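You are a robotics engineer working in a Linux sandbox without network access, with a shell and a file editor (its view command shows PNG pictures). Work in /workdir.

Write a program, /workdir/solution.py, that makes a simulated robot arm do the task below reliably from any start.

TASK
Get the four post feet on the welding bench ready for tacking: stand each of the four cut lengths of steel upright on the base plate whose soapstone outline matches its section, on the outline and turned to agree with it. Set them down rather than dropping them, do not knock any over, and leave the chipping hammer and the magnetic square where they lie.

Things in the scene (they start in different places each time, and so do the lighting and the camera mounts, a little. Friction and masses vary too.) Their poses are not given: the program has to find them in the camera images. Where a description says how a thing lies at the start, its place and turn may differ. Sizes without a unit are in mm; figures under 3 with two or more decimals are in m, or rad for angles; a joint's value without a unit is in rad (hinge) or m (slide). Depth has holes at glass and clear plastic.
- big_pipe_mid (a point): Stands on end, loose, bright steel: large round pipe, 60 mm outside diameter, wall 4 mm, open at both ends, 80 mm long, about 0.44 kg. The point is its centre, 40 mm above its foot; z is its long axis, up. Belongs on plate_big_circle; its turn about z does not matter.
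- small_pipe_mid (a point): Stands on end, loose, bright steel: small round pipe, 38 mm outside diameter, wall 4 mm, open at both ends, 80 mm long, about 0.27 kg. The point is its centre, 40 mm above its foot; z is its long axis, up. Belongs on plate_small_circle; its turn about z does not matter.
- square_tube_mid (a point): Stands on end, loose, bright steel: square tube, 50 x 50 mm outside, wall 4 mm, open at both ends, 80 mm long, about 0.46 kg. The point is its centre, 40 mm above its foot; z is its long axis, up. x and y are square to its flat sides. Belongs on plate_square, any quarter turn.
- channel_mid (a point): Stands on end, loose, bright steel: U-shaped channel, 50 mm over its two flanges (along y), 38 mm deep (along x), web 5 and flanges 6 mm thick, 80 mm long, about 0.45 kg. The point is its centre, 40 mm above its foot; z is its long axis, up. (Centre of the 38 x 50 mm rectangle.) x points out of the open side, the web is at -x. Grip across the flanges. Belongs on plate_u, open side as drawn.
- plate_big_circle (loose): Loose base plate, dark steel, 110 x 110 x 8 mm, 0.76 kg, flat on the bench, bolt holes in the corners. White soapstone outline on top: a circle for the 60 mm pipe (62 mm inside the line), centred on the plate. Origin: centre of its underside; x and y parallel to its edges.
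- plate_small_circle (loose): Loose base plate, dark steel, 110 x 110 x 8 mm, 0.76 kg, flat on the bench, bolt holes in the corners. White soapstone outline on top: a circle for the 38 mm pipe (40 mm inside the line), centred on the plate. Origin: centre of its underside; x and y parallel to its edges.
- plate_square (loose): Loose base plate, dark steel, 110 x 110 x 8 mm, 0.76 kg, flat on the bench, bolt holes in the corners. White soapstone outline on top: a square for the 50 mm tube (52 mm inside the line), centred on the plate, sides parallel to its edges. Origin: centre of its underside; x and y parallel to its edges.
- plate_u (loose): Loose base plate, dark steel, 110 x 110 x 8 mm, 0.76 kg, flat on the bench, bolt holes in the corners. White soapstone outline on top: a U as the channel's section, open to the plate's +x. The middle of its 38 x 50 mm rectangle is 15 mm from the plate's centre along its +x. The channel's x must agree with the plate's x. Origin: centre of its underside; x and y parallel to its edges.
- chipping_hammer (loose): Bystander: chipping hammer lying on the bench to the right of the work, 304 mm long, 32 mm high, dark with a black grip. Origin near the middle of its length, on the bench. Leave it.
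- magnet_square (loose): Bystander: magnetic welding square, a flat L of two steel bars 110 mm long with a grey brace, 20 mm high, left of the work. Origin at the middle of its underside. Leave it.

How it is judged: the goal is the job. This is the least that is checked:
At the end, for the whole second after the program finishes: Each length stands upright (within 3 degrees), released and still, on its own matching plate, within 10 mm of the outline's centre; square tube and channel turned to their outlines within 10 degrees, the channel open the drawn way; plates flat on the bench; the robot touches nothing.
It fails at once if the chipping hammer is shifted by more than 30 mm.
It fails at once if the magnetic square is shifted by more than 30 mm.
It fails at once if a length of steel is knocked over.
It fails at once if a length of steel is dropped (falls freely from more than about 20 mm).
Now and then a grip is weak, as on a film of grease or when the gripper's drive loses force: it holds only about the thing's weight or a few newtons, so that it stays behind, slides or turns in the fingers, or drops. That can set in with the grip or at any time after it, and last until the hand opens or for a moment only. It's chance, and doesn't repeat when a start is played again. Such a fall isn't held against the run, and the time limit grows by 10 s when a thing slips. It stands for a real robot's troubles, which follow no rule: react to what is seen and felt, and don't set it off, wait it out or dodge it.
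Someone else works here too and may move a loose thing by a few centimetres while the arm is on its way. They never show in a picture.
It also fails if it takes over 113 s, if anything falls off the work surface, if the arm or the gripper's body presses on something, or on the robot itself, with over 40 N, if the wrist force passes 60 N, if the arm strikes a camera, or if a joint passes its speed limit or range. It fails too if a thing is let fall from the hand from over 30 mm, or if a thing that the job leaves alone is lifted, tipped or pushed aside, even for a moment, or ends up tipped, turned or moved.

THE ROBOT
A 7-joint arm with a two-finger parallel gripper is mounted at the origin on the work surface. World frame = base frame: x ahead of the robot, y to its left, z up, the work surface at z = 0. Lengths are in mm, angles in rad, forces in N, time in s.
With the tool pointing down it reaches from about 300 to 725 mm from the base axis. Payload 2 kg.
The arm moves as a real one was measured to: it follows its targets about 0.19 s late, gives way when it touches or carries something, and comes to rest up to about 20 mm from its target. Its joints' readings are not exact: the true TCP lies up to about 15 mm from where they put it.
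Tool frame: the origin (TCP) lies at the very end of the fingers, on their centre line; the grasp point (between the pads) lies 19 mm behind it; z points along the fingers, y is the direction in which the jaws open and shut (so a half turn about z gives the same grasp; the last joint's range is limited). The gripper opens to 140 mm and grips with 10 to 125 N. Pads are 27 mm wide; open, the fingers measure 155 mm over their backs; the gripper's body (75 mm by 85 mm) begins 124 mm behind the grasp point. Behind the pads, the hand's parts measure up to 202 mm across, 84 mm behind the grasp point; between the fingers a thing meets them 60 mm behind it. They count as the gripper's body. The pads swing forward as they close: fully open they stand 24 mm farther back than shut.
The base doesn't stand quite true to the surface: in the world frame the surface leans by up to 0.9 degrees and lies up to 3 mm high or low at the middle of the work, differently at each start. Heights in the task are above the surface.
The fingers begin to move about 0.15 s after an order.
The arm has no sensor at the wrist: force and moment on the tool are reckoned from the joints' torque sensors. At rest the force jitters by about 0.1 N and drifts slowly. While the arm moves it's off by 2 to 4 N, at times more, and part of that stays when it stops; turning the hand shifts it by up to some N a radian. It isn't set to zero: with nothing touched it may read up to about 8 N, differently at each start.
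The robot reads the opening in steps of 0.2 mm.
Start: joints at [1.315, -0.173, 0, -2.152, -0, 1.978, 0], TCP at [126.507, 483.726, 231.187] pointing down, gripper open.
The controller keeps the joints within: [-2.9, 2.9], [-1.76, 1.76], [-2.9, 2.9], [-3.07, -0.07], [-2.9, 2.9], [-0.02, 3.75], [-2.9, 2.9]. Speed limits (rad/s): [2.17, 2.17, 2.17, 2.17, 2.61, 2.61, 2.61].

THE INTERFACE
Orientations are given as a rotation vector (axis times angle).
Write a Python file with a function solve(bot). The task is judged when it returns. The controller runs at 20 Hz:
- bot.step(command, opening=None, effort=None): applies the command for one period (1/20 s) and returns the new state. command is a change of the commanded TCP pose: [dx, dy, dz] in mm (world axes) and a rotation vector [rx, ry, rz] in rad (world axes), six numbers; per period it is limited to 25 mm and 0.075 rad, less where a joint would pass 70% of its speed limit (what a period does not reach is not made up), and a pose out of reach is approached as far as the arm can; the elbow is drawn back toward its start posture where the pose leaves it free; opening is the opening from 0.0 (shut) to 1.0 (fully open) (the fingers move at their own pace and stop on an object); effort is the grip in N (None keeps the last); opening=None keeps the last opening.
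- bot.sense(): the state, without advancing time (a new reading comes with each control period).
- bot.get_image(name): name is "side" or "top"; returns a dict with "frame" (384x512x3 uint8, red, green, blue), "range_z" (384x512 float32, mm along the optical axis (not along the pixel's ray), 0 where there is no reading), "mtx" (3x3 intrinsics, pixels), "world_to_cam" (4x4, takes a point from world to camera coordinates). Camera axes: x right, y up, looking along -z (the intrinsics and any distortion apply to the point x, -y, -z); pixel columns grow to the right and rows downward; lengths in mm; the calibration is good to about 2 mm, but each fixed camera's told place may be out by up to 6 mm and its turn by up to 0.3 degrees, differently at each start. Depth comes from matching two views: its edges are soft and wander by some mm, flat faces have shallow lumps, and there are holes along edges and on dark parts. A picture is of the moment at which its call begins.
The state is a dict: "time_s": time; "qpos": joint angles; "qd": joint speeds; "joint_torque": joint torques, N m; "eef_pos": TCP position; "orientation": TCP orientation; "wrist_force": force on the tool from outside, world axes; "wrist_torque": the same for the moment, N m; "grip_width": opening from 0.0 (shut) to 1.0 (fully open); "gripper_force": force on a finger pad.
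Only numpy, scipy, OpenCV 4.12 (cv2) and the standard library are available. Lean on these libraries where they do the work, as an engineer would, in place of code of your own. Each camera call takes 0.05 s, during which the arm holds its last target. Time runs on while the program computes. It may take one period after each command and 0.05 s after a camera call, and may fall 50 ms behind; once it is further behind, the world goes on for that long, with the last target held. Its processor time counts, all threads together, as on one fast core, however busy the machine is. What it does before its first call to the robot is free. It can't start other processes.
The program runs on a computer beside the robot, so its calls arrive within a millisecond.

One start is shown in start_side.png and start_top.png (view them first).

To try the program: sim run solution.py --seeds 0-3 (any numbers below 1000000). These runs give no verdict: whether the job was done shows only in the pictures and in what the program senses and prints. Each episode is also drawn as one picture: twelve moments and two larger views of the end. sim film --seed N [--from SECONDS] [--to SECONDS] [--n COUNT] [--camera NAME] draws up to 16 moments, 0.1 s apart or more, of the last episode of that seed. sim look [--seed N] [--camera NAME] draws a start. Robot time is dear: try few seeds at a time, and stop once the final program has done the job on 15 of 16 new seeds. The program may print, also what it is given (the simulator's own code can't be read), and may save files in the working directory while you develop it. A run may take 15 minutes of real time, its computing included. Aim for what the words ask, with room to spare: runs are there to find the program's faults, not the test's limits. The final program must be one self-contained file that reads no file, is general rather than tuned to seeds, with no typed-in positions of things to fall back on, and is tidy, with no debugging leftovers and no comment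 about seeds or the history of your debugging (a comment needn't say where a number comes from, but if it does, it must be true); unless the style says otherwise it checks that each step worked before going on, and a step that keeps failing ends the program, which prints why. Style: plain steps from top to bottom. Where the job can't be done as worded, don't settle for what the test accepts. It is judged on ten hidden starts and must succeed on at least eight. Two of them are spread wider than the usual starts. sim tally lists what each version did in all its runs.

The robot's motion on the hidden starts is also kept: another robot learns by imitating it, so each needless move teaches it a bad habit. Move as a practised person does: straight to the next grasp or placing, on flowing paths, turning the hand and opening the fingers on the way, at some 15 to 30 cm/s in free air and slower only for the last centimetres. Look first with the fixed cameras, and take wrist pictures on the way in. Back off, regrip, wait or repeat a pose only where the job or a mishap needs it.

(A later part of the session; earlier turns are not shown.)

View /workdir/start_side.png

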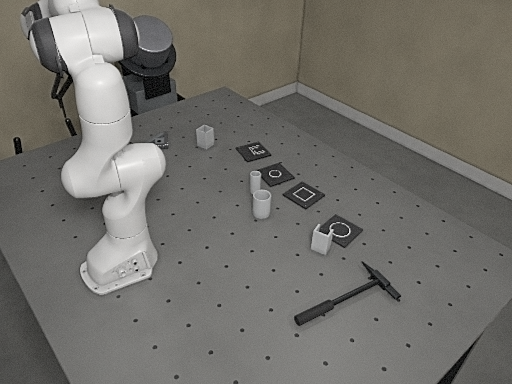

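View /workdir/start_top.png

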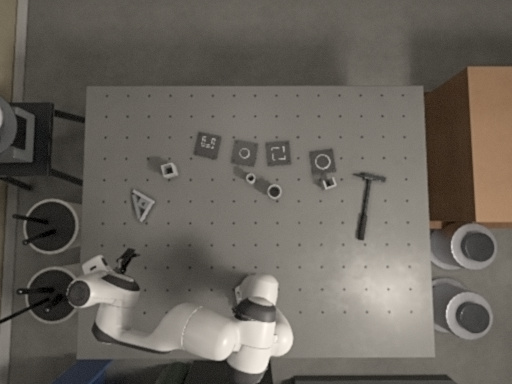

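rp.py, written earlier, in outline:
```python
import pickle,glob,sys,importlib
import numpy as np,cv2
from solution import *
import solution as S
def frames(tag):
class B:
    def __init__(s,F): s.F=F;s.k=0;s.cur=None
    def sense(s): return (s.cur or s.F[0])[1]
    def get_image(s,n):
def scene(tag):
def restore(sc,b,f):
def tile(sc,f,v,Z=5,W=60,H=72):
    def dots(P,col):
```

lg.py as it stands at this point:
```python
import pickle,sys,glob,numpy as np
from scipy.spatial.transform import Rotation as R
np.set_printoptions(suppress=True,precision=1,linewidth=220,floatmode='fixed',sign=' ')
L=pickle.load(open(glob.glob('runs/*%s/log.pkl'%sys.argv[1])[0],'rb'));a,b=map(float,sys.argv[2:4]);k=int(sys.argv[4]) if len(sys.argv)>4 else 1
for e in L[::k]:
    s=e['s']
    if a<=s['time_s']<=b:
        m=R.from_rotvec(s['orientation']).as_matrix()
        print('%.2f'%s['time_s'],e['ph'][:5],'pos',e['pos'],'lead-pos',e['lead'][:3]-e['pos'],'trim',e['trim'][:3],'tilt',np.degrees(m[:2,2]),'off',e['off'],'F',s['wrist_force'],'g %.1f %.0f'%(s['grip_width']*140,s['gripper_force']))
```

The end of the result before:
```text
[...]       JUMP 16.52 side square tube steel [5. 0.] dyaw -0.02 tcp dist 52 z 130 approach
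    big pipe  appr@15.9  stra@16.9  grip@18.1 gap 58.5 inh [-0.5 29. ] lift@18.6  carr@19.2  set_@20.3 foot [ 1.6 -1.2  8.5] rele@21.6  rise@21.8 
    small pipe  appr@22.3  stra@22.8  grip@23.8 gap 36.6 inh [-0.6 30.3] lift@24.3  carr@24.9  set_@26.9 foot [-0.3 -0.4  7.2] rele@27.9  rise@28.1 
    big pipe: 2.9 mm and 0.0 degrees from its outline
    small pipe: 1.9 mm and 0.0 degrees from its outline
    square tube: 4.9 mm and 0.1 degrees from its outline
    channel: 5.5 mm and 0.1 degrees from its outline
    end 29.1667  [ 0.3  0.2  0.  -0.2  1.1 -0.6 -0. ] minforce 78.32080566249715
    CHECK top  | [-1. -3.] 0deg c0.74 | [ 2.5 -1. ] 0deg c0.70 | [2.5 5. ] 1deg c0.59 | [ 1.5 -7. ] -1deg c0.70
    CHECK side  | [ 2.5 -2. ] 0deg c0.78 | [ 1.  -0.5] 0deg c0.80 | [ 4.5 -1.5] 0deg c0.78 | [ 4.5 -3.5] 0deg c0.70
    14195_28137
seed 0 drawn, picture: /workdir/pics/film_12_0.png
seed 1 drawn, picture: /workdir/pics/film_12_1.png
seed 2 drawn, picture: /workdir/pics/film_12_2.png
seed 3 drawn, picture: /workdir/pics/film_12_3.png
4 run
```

```bash
cd /workdir; cat > mv.py <<'E'
from rp import *
T=[]
for arg in sys.argv[1:]:
    tag,a,z,*k=arg.split(':');F,b,sc=scene(tag)
    T+=[tile(sc,f,restore(sc,b,f)) for f in [f for f in F if f[3] and f[0]=='side' and float(a)<=f[1]['time_s']<=float(z)][::int(k[0]) if k else 1]]
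sheet(T)
E
python3 mv.py 28138:17.3:19.6 28136:3.8:4.2 28136:6.3:8.2 28137:6.2:8.2 28137:14.6:16.6; python3 lg.py 28138 17.5 19.2;python3 lg.py 28136 3.4 7.7
```

View /workdir/a.png

```text
17.58 strad pos [ 579.3  194.9   47.4] lead-pos [  0.0  -0.3 -16.6] trim [ 2.4  0.2 -1.9] tilt [ 0.7 -0.1] off [-7.4  2.5 -7.1] F [-4.1 -3.3 -0.9] g 82.0 0
17.63 strad pos [ 579.3  195.1   44.9] lead-pos [  0.0  -0.5 -14.4] trim [ 2.4  0.1 -2.0] tilt [ 0.7 -0.2] off [-7.4  2.4 -7.1] F [-4.5 -3.0 -1.1] g 82.0 0
17.68 strad pos [ 579.2  195.3   41.7] lead-pos [  0.1  -0.7 -11.4] trim [ 2.4  0.1 -2.3] tilt [ 0.6 -0.2] off [-7.4  2.4 -7.1] F [-4.5 -3.1 -1.6] g 82.0 0
17.73 grip pos [ 579.0  195.4   38.0] lead-pos [ 0.3 -0.7 -8.0] trim [ 2.4  0.1 -2.5] tilt [ 0.5 -0.2] off [-7.4  2.4 -7.1] F [-4.4 -2.7 -1.6] g 82.0 0
17.78 grip pos [ 579.0  195.3   34.1] lead-pos [ 0.4 -0.6 -4.1] trim [ 2.4  0.0 -2.7] tilt [ 0.4 -0.2] off [-7.4  2.3 -7.1] F [-4.4 -1.8 -1.4] g 82.0 0
17.83 grip pos [ 579.0  195.1   30.4] lead-pos [ 0.3 -0.4 -0.4] trim [ 2.4 -0.0 -2.8] tilt [ 0.4 -0.2] off [-7.5  2.3 -7.0] F [-4.3 -1.8 -1.1] g 82.0 0
17.88 grip pos [ 579.1  194.8   27.3] lead-pos [ 0.3 -0.1  2.7] trim [ 2.4 -0.1 -2.7] tilt [ 0.3 -0.2] off [-7.5  2.3 -7.0] F [-4.0 -2.2 -1.7] g 76.4 0
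17.93 grip pos [ 579.0  194.3   25.5] lead-pos [ 0.3  0.3  4.5] trim [ 2.4 -0.1 -2.5] tilt [ 0.3 -0.2] off [-7.5  2.2 -7.0] F [-4.5 -2.2 -1.8] g 70.3 0
17.98 grip pos [ 579.0  193.9   25.0] lead-pos [ 0.4  0.7  5.0] trim [ 2.5 -0.0 -2.1] tilt [ 0.3 -0.3] off [-7.5  2.2 -7.0] F [-5.2 -2.7 -1.9] g 64.4 0
18.03 grip pos [ 579.3  193.9   25.5] lead-pos [ 0.1  0.8  4.5] trim [ 2.5 -0.0 -1.8] tilt [ 0.3 -0.3] off [-7.5  2.2 -7.0] F [-4.8 -2.5 -1.3] g 58.3 0
18.08 grip pos [ 579.7  194.4   26.5] lead-pos [-0.4  0.2  3.5] trim [ 2.5  0.0 -1.5] tilt [ 0.4 -0.3] off [-7.5  2.2 -7.0] F [-4.7 -1.6 -1.5] g 52.4 0
18.13 grip pos [ 580.0  194.8   27.4] lead-pos [-0.7 -0.1  2.6] trim [ 2.5  0.0 -1.3] tilt [ 0.5 -0.3] off [-7.5  2.2 -7.0] F [-4.6 -2.8 -5.2] g 49.0 79
18.18 grip pos [ 579.8  194.9   27.3] lead-pos [-0.5 -0.3  2.7] trim [ 2.4  0.0 -1.1] tilt [ 0.5 -0.3] off [-7.5  2.2 -7.0] F [-4.0 -2.9 -6.0] g 49.0 79
18.23 lift pos [ 579.6  194.9   27.1] lead-pos [-0.2 -0.2  5.9] trim [ 2.4  0.0 -1.0] tilt [ 0.5 -0.3] off [-7.5  2.2 -7.0] F [-4.5 -3.4 -2.2] g 49.0 79
18.28 lift pos [ 579.6  194.9   27.2] lead-pos [-0.3 -0.2  8.8] trim [ 2.4 -0.0 -0.8] tilt [ 0.5 -0.4] off [-7.5  2.2 -7.0] F [-4.2 -4.1 -1.3] g 48.8 81
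18.33 lift pos [ 579.9  194.7   27.7] lead-pos [-0.6 -0.1 11.3] trim [ 2.4 -0.0 -0.7] tilt [ 0.6 -0.4] off [-7.5  2.2 -7.0] F [-4.4 -3.3 -5.8] g 48.8 81
18.38 lift pos [ 580.3  194.5   28.2] lead-pos [-0.9  0.1 13.8] trim [ 2.4 -0.0 -0.6] tilt [ 0.6 -0.4] off [-7.5  2.2 -7.0] F [-4.7 -3.2 -5.6] g 48.8 80
18.43 lift pos [ 580.7  194.3   29.0] lead-pos [-1.4  0.3 16.0] trim [ 2.3 -0.0 -0.5] tilt [ 0.7 -0.4] off [-7.5  2.2 -7.1] F [-5.1 -3.4 -5.8] g 48.8 78
18.48 lift pos [ 581.1  194.2   29.9] lead-pos [-1.8  0.5 18.1] trim [ 2.2  0.0 -0.4] tilt [ 0.7 -0.4] off [-7.5  2.2 -7.1] F [-4.9 -3.5 -5.8] g 48.8 76
18.53 lift pos [ 581.1  194.1   31.1] lead-pos [-1.8  0.5 19.9] trim [ 2.1  0.0 -0.4] tilt [ 0.8 -0.3] off [-7.4  2.2 -7.1] F [-4.8 -3.4 -5.9] g 48.8 74
18.58 lift pos [ 580.8  194.0   32.7] lead-pos [-1.5  0.6 18.6] trim [ 2.0  0.1 -0.4] tilt [ 0.7 -0.3] off [-7.4  2.2 -7.1] F [-4.7 -3.6 -6.3] g 48.8 70
18.63 lift pos [ 580.4  194.0   34.9] lead-pos [-1.1  0.6 16.4] trim [ 1.9  0.1 -0.3] tilt [ 0.6 -0.3] off [-7.4  2.2 -7.1] F [-4.6 -3.6 -5.9] g 48.6 66
18.68 lift pos [ 580.2  194.0   37.7] lead-pos [-0.9  0.6 13.6] trim [ 1.9  0.1 -0.2] tilt [ 0.6 -0.3] off [-7.4  2.3 -7.1] F [-4.3 -3.9 -5.5] g 48.6 60
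18.73 lift pos [ 580.3  194.0   41.1] lead-pos [-0.9  0.6 10.2] trim [ 1.8  0.2 -0.0] tilt [ 0.6 -0.4] off [-7.4  2.3 -7.1] F [-4.4 -4.5 -5.6] g 48.6 55
18.83 put_b pos [ 581.0  194.2   48.6] lead-pos [-1.7  0.4 -3.4] trim [ 1.7  0.2  0.1] tilt [ 0.7 -0.4] off [-7.1  2.5 -6.8] F [-4.3 -4.4 -4.8] g 48.1 61
18.88 put_b pos [ 581.2  194.3   51.6] lead-pos [-1.9  0.4 -8.7] trim [ 1.6  0.2  0.1] tilt [ 0.8 -0.4] off [-7.1  2.6 -6.8] F [-4.7 -5.1 -4.6] g 47.7 66
18.93 put_b pos [ 581.8  194.5   53.6] lead-pos [ -2.4   0.1 -12.9] trim [ 1.5  0.3 -0.2] tilt [ 0.9 -0.4] off [-7.0  2.6 -6.8] F [-4.2 -5.1 -3.5] g 47.5 67
18.98 put_b pos [ 581.9  194.7   54.0] lead-pos [ -2.6  -0.0 -15.5] trim [ 1.4  0.3 -0.5] tilt [ 1.0 -0.4] off [-7.0  2.6 -6.9] F [-4.4 -5.0  0.7] g 47.5 67
19.03 relea pos [ 581.9  194.7   54.0] lead-pos [ 0.0  0.0  0.0] trim [ 1.4  0.3 -0.5] tilt [ 1.0 -0.4] off [-7.0  2.6 -6.9] F [-4.6 -5.3 -0.2] g 47.5 67
19.08 relea pos [ 581.9  194.6   53.9] lead-pos [ 0.0  0.0  0.1] trim [ 1.4  0.3 -0.5] tilt [ 1.0 -0.4] off [-7.0  2.6 -6.9] F [-4.7 -5.1  1.1] g 47.5 67
19.13 relea pos [ 582.0  194.6   54.0] lead-pos [-0.1  0.1 -0.0] trim [ 1.4  0.3 -0.4] tilt [ 1.0 -0.4] off [-7.0  2.6 -6.9] F [-4.5 -4.9 -1.6] g 47.5 67
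19.18 relea pos [ 581.9  194.4   53.7] lead-pos [ 0.1  0.3  0.3] trim [ 1.4  0.3 -0.4] tilt [ 0.9 -0.3] off [-7.0  2.6 -6.9] F [-4.4 -5.1 -1.5] g 54.7 0
3.48 strad pos [ 594.5  330.0   59.2] lead-pos [-2.6 -3.4 -4.7] trim [ 1.0  1.2 -0.2] tilt [ 1.0 -0.9] off [-0.1 19.4 -5.0] F [ 0.5 -2.1 -6.2] g 92.0 0
3.53 strad pos [ 591.5  333.7   53.3] lead-pos [ 0.3 -7.1 -6.3] trim [ 0.8  1.1 -0.0] tilt [ 1.0 -0.9] off [-0.2 19.3 -4.9] F [ 0.2 -1.8 -6.4] g 92.0 0
3.58 strad pos [ 589.0  335.3   49.8] lead-pos [ 2.8 -8.7 -8.7] trim [ 0.8  0.7  0.2] tilt [ 0.9 -0.9] off [-0.3 19.1 -4.9] F [ 0.0 -1.1 -5.8] g 92.0 0
3.68 strad pos [ 588.2  332.7   48.6] lead-pos [  3.4  -5.6 -14.0] trim [ 1.1  0.2  0.3] tilt [ 0.8 -1.0] off [-0.3 18.8 -4.7] F [ 0.0 -2.4 -5.1] g 92.0 0
3.73 strad pos [ 589.7  330.5   49.5] lead-pos [  2.0  -3.4 -16.4] trim [ 1.3 -0.1  0.5] tilt [ 0.9 -0.9] off [-0.3 18.8 -4.7] F [-0.3 -2.3 -4.5] g 92.0 0
3.78 strad pos [ 592.1  328.2   50.0] lead-pos [ -0.4  -1.1 -18.0] trim [ 1.4 -0.4  0.5] tilt [ 1.0 -0.9] off [-0.2 18.9 -4.7] F [ 0.1 -1.9 -3.5] g 92.0 0
3.88 strad pos [ 594.8  323.5   48.5] lead-pos [ -3.1   3.6 -17.7] trim [ 1.3 -0.3  0.5] tilt [ 1.2 -0.7] off [-0.5 18.4 -4.3] F [ 0.2 -2.4 -3.5] g 92.0 0
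3.93 strad pos [ 594.9  322.3   46.4] lead-pos [ -3.2   4.8 -15.9] trim [ 1.1 -0.1  0.3] tilt [ 1.2 -0.7] off [-0.5 18.4 -4.3] F [ 0.2 -2.8 -3.1] g 92.0 0
3.98 strad pos [ 594.1  322.2   43.7] lead-pos [ -2.5   4.9 -13.3] trim [ 0.9  0.1  0.0] tilt [ 1.1 -0.7] off [-0.4 18.4 -4.3] F [ 0.4 -3.0 -3.5] g 92.0 0
4.08 strad pos [ 591.2  325.1   36.8] lead-pos [ 0.7  1.8 -6.6] trim [ 0.8  0.3 -0.3] tilt [ 1.0 -0.8] off [-0.4 18.2 -4.1] F [ 0.7 -2.6 -4.0] g 92.0 0
4.13 grip pos [ 589.7  327.3   33.2] lead-pos [ 2.2 -0.5 -3.2] trim [ 0.9  0.4 -0.5] tilt [ 0.9 -0.9] off [-0.5 18.1 -4.1] F [ 0.2 -2.3 -4.1] g 92.0 0
4.18 grip pos [ 588.8  329.1   30.0] lead-pos [ 3.1 -2.3 -0.0] trim [ 1.0  0.4 -0.6] tilt [ 0.9 -0.9] off [-0.5 18.0 -4.0] F [-0.5 -2.2 -4.1] g 92.0 0
4.23 grip pos [ 588.4  330.0   27.6] lead-pos [ 3.5 -3.1  2.4] trim [ 1.2  0.3 -0.5] tilt [ 0.9 -0.9] off [-0.5 18.0 -4.0] F [-0.5 -1.5 -4.3] g 92.0 0
4.28 grip pos [ 588.4  329.8   26.4] lead-pos [ 3.5 -3.0  3.6] trim [ 1.3  0.1 -0.3] tilt [ 0.9 -1.0] off [-0.5 17.9 -4.0] F [ 0.2 -1.5 -4.5] g 86.3 0
4.33 grip pos [ 588.8  329.0   26.4] lead-pos [ 3.0 -2.1  3.6] trim [ 1.5 -0.1 -0.1] tilt [ 0.9 -1.0] off [-0.5 17.9 -4.0] F [ 0.2 -1.9 -4.0] g 80.5 0
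4.38 grip pos [ 590.3  327.9   26.9] lead-pos [ 1.6 -1.0  3.1] trim [ 1.7 -0.2  0.2] tilt [ 1.0 -1.0] off [-0.5 17.9 -4.0] F [ 0.9 -1.9 -3.8] g 74.4 0
4.43 grip pos [ 591.9  326.7   27.8] lead-pos [-0.0  0.2  2.2] trim [ 1.8 -0.2  0.4] tilt [ 1.0 -0.9] off [-0.5 17.9 -4.0] F [ 1.1 -1.5 -3.6] g 68.5 0
4.48 grip pos [ 593.4  325.7   28.7] lead-pos [-1.5  1.1  1.3] trim [ 1.8 -0.2  0.5] tilt [ 1.1 -0.9] off [-0.5 18.0 -4.0] F [ 1.6 -1.5 -3.8] g 62.4 0
4.53 grip pos [ 594.2  325.2   29.6] lead-pos [-2.3  1.6  0.4] trim [ 1.7 -0.2  0.6] tilt [ 1.2 -0.8] off [-0.4 18.0 -4.0] F [ 1.9  0.0 -6.4] g 57.4 40
4.58 grip pos [ 594.3  325.1   29.6] lead-pos [-2.4  1.8  0.4] trim [ 1.6 -0.1  0.6] tilt [ 1.1 -0.8] off [-0.4 18.0 -4.0] F [ 1.6 -1.4 -6.0] g 56.5 82
4.63 grip pos [ 594.2  325.2   29.5] lead-pos [-2.3  1.7  0.5] trim [ 1.4  0.0  0.7] tilt [ 1.1 -0.8] off [-0.4 18.0 -4.0] F [ 1.6 -1.9 -2.8] g 56.5 82
4.68 lift pos [ 594.0  325.4   29.6] lead-pos [-2.1  1.4  3.4] trim [ 1.3  0.1  0.7] tilt [ 1.2 -0.8] off [-0.4 18.0 -4.0] F [ 1.5 -2.2 -2.6] g 56.5 82
4.73 lift pos [ 593.7  325.9   29.7] lead-pos [-1.8  0.9  6.3] trim [ 1.2  0.2  0.7] tilt [ 1.2 -0.9] off [-0.5 18.0 -4.0] F [ 1.8 -1.8 -5.1] g 56.5 82
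4.78 lift pos [ 593.3  326.8   29.7] lead-pos [-1.4  0.0  9.3] trim [ 1.0  0.3  0.7] tilt [ 1.2 -0.8] off [-0.5 18.0 -4.0] F [ 1.6 -1.6 -7.5] g 56.5 82
4.83 lift pos [ 592.6  327.9   29.7] lead-pos [-0.8 -1.1 12.3] trim [ 1.0  0.3  0.8] tilt [ 1.2 -0.8] off [-0.5 18.0 -4.0] F [ 1.5 -1.3 -8.0] g 56.5 82
4.88 lift pos [ 592.1  329.0   29.8] lead-pos [-0.2 -2.1 15.2] trim [ 0.9  0.2  0.8] tilt [ 1.1 -0.8] off [-0.5 18.0 -4.0] F [ 1.7 -1.3 -8.3] g 56.5 82
4.93 lift pos [ 591.7  329.7   30.0] lead-pos [ 0.2 -2.8 18.0] trim [ 0.9  0.1  0.8] tilt [ 1.1 -0.7] off [-0.6 17.9 -4.0] F [ 1.5 -1.1 -8.7] g 56.5 82
4.98 lift pos [ 591.3  329.7   30.6] lead-pos [ 0.6 -2.9 20.4] trim [ 0.9 -0.1  0.8] tilt [ 1.1 -0.8] off [-0.6 17.9 -4.0] F [ 1.6 -1.1 -9.0] g 56.5 82
5.03 lift pos [ 591.1  329.2   31.9] lead-pos [ 0.8 -2.3 21.7] trim [ 0.9 -0.3  0.9] tilt [ 1.0 -0.8] off [-0.6 17.9 -4.0] F [ 1.3 -0.8 -9.7] g 56.5 82
5.08 lift pos [ 591.1  328.3   33.8] lead-pos [ 0.8 -1.4 19.7] trim [ 1.0 -0.4  1.0] tilt [ 1.0 -0.8] off [-0.6 18.0 -4.0] F [ 1.4 -1.1 -9.8] g 56.5 82
5.13 lift pos [ 591.4  327.3   36.5] lead-pos [ 0.5 -0.5 17.0] trim [ 1.0 -0.5  1.1] tilt [ 1.0 -0.9] off [-0.6 18.0 -4.0] F [ 1.0 -1.6 -9.7] g 56.5 82
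5.18 lift pos [ 591.9  326.5   39.8] lead-pos [-0.1  0.3 13.7] trim [ 1.1 -0.5  1.3] tilt [ 1.0 -0.9] off [-0.6 18.1 -4.0] F [ 1.2 -1.7 -9.6] g 56.5 82
5.23 lift pos [ 592.6  326.1   43.6] lead-pos [-0.7  0.8 10.0] trim [ 1.1 -0.5  1.5] tilt [ 1.0 -0.9] off [-0.6 18.1 -4.0] F [ 0.6 -2.1 -9.1] g 56.5 82
5.33 carry pos [ 593.2  326.1   51.1] lead-pos [ 2.4 -8.3  2.4] trim [ 1.0 -0.4  1.6] tilt [ 1.1 -0.7] off [-0.9 17.9 -3.7] F [ 0.4 -1.9 -8.9] g 56.5 82
5.38 carry pos [ 593.1  326.7   54.0] lead-pos [  6.1 -17.9  -0.5] trim [ 0.9 -0.4  1.6] tilt [ 1.2 -0.7] off [-0.9 17.9 -3.7] F [-0.7 -1.8 -8.7] g 56.5 82
5.43 carry pos [ 593.3  327.5   56.1] lead-pos [  9.7 -27.7  -2.5] trim [ 0.8 -0.4  1.5] tilt [ 1.3 -0.6] off [-0.9 17.9 -3.7] F [-0.7 -1.3 -8.0] g 56.5 82
5.53 carry pos [ 593.4  327.7   57.1] lead-pos [ 16.9 -45.9  -3.5] trim [ 0.8 -0.4  1.3] tilt [ 1.4 -0.5] off [-1.0 17.7 -3.6] F [-0.7 -0.7 -9.1] g 56.5 82
5.58 carry pos [ 593.4  326.4   56.5] lead-pos [ 20.6 -53.7  -3.0] trim [ 0.8 -0.5  1.1] tilt [ 1.3 -0.6] off [-1.0 17.7 -3.6] F [-1.3  0.5 -8.8] g 56.5 82
5.63 carry pos [ 593.9  323.4   55.8] lead-pos [ 23.8 -59.7  -2.2] trim [ 0.8 -0.5  0.9] tilt [ 1.2 -0.6] off [-0.9 17.7 -3.6] F [-1.6  0.9 -8.8] g 56.5 82
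5.73 carry pos [ 597.6  310.3   54.2] lead-pos [ 27.4 -64.7  -0.7] trim [ 0.8 -0.6  0.8] tilt [ 1.0 -0.8] off [-1.1 17.5 -3.3] F [-0.7 -1.4 -9.1] g 56.5 82
5.78 carry pos [ 600.9  301.8   53.5] lead-pos [ 27.8 -65.2  -0.0] trim [ 0.9 -0.7  0.8] tilt [ 0.9 -0.8] off [-1.0 17.6 -3.3] F [-1.2 -0.1 -8.6] g 56.5 82
5.83 carry pos [ 605.0  292.3   53.1] lead-pos [ 27.4 -64.7   0.5] trim [ 1.0 -0.8  0.8] tilt [ 0.8 -0.8] off [-0.8 17.6 -3.3] F [-1.4 -0.9 -8.9] g 56.5 82
5.93 carry pos [ 615.0  270.2   53.1] lead-pos [ 24.9 -60.7   0.4] trim [ 1.0 -0.9  0.8] tilt [ 0.9 -0.8] off [-0.9 17.6 -3.0] F [-0.9 -2.1 -9.7] g 56.5 82
5.98 carry pos [ 620.0  259.5   53.2] lead-pos [ 23.5 -59.0   0.3] trim [ 1.0 -0.9  0.9] tilt [ 1.0 -0.8] off [-0.7 17.7 -3.0] F [ -0.6  -1.6 -10.0] g 56.5 82
6.03 carry pos [ 624.5  249.3   53.4] lead-pos [ 22.7 -57.8   0.1] trim [ 1.0 -0.9  0.9] tilt [ 1.0 -0.8] off [-0.4 17.8 -3.0] F [ -0.0  -1.0 -10.1] g 56.5 82
6.13 set_d pos [ 631.6  229.1   53.9] lead-pos [ 18.7 -46.7  -0.3] trim [ 1.0 -0.9  0.9] tilt [ 1.0 -0.8] off [-0.5 17.7 -2.8] F [  0.1  -2.5 -10.1] g 56.5 82
6.18 set_d pos [ 634.6  220.3   54.0] lead-pos [ 15.7 -37.9  -2.5] trim [ 1.0 -0.8  0.9] tilt [ 1.0 -0.9] off [-0.3 17.8 -2.8] F [  0.0  -1.1 -10.5] g 56.5 82
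6.23 set_d pos [ 637.4  212.1   54.1] lead-pos [ 12.9 -29.7  -4.0] trim [ 1.0 -0.7  0.9] tilt [ 1.0 -0.9] off [-0.2 17.9 -2.8] F [  0.7  -1.6 -10.1] g 56.5 82
6.33 set_d pos [ 642.8  196.2   54.7] lead-pos [  7.8 -13.8  -7.5] trim [ 1.1 -0.7  0.8] tilt [ 1.0 -0.9] off [-0.1 17.9 -2.7] F [  1.7  -3.8 -10.9] g 56.5 82
6.38 set_d pos [ 645.4  189.6   55.0] lead-pos [ 5.3 -7.2 -9.1] trim [ 1.2 -0.6  0.8] tilt [ 1.1 -0.9] off [ 0.1 18.0 -2.7] F [  0.6  -3.6 -10.7] g 56.5 82
6.43 set_d pos [ 647.6  184.4   54.9] lead-pos [  3.1  -2.0 -10.5] trim [ 1.3 -0.6  0.7] tilt [ 1.1 -0.9] off [ 0.2 18.1 -2.7] F [  0.4  -3.3 -10.2] g 56.5 82
6.53 set_d pos [ 650.7  178.3   53.2] lead-pos [ -0.1   4.1 -11.6] trim [ 1.4 -0.4  0.6] tilt [ 1.1 -1.0] off [ 0.5 18.3 -2.7] F [ -0.4  -3.7 -10.3] g 56.5 82
6.58 set_d pos [ 651.3  177.3   51.7] lead-pos [ -0.7   5.1 -11.5] trim [ 1.4 -0.1  0.5] tilt [ 1.0 -1.0] off [ 0.5 18.3 -2.7] F [ -0.5  -3.5 -10.4] g 56.5 82
6.63 set_d pos [ 651.4  177.6   49.9] lead-pos [-0.8  4.8 -9.6] trim [ 1.3  0.2  0.4] tilt [ 0.9 -1.0] off [ 0.6 18.3 -2.7] F [ -0.8  -2.8 -10.1] g 56.5 82
6.73 set_d pos [ 650.8  180.7   45.4] lead-pos [-0.1  1.7 -5.1] trim [ 1.3  0.4  0.3] tilt [ 0.8 -1.0] off [ 0.6 18.2 -2.7] F [ -0.2  -2.3 -11.2] g 56.5 82
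6.78 set_d pos [ 650.3  182.6   43.3] lead-pos [ 0.3 -0.2 -4.4] trim [ 1.3  0.5  0.3] tilt [ 0.8 -0.9] off [ 0.6 18.1 -2.7] F [  0.1  -2.2 -11.2] g 56.5 82
6.83 set_d pos [ 650.0  184.0   41.6] lead-pos [ 0.6 -1.6 -4.2] trim [ 1.3  0.5  0.3] tilt [ 0.8 -0.9] off [ 0.5 18.1 -2.7] F [  0.1  -1.8 -10.8] g 56.5 82
6.93 set_d pos [ 649.9  184.6   39.9] lead-pos [ 0.8 -2.2 -5.3] trim [ 1.4  0.4  0.4] tilt [ 0.7 -0.9] off [ 0.6 17.9 -2.6] F [  0.2  -2.1 -10.9] g 56.5 82
6.98 set_d pos [ 649.9  184.3   39.8] lead-pos [ 0.8 -1.9 -6.6] trim [ 1.4  0.2  0.4] tilt [ 0.7 -0.9] off [ 0.6 17.9 -2.6] F [  0.0  -1.8 -10.3] g 56.5 82
7.03 set_d pos [ 650.3  183.9   39.9] lead-pos [ 0.4 -1.5 -8.0] trim [ 1.5  0.1  0.4] tilt [ 0.8 -0.9] off [ 0.6 17.9 -2.6] F [ -0.0  -1.8 -10.4] g 56.5 82
7.08 set_d pos [ 650.7  183.3   39.8] lead-pos [-0.1 -0.9 -9.4] trim [ 1.5  0.0  0.4] tilt [ 0.8 -0.9] off [ 0.6 17.9 -2.6] F [ -0.2  -2.0 -10.3] g 56.5 82
7.13 set_d pos [ 651.2  182.7   39.6] lead-pos [ -0.6  -0.3 -10.5] trim [ 1.5 -0.0  0.4] tilt [ 0.9 -0.8] off [ 0.7 17.9 -2.6] F [ -0.1  -1.9 -10.0] g 56.5 82
7.18 set_d pos [ 651.6  182.1   39.0] lead-pos [ -1.0   0.3 -11.4] trim [ 1.5 -0.0  0.3] tilt [ 1.0 -0.8] off [ 0.7 17.9 -2.6] F [-2.0 -1.3 -3.4] g 56.5 82
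7.23 relea pos [ 652.1  182.0   39.0] lead-pos [-0.4  0.1 -0.0] trim [ 1.5 -0.1  0.3] tilt [ 1.0 -0.8] off [ 0.7 17.9 -2.6] F [-1.2 -2.0 -6.3] g 56.5 82
7.28 relea pos [ 652.1  182.1   39.0] lead-pos [-0.4 -0.0  0.0] trim [ 1.4 -0.0  0.3] tilt [ 1.0 -0.8] off [ 0.7 17.9 -2.6] F [-1.3 -2.4 -5.4] g 56.5 82
7.33 relea pos [ 652.1  182.1   39.0] lead-pos [-0.4  0.0  0.1] trim [ 1.4 -0.1  0.3] tilt [ 1.0 -0.8] off [ 0.7 17.9 -2.6] F [-1.4 -2.2 -4.8] g 56.5 82
7.38 relea pos [ 652.0  182.2   38.7] lead-pos [-0.3 -0.2  0.3] trim [ 1.4 -0.1  0.3] tilt [ 1.0 -0.7] off [ 0.7 17.9 -2.6] F [-1.0 -1.7 -5.8] g 63.7 0
7.43 rise pos [ 651.9  182.7   38.7] lead-pos [-0.2 -0.6  9.5] trim [ 1.4 -0.1  0.3] tilt [ 1.0 -0.7] off [ 0.7 17.9 -2.6] F [-0.5 -1.6 -5.1] g 71.9 0
7.48 rise pos [ 651.7  183.2   38.7] lead-pos [-0.1 -1.1 18.7] trim [ 1.4 -0.1  0.3] tilt [ 1.0 -0.6] off [ 0.7 17.9 -2.6] F [-0.9 -1.4 -5.5] g 79.8 0
7.58 rise pos [ 651.6  183.7   38.8] lead-pos [ 0.1 -1.6 37.1] trim [ 1.4 -0.2  0.3] tilt [ 1.0 -0.6] off [ 0.6 17.9 -2.7] F [-1.1 -1.6 -5.5] g 91.8 0
7.63 rise pos [ 651.7  183.7   39.3] lead-pos [-0.0 -1.6 45.8] trim [ 1.4 -0.3  0.3] tilt [ 1.0 -0.7] off [ 0.6 17.9 -2.7] F [-1.2 -1.6 -6.2] g 92.0 0
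7.68 rise pos [ 651.7  183.3   40.7] lead-pos [-0.1 -1.3 53.7] trim [ 1.3 -0.4  0.4] tilt [ 0.9 -0.8] off [ 0.6 17.9 -2.7] F [-1.2 -1.9 -7.0] g 92.0 0
```

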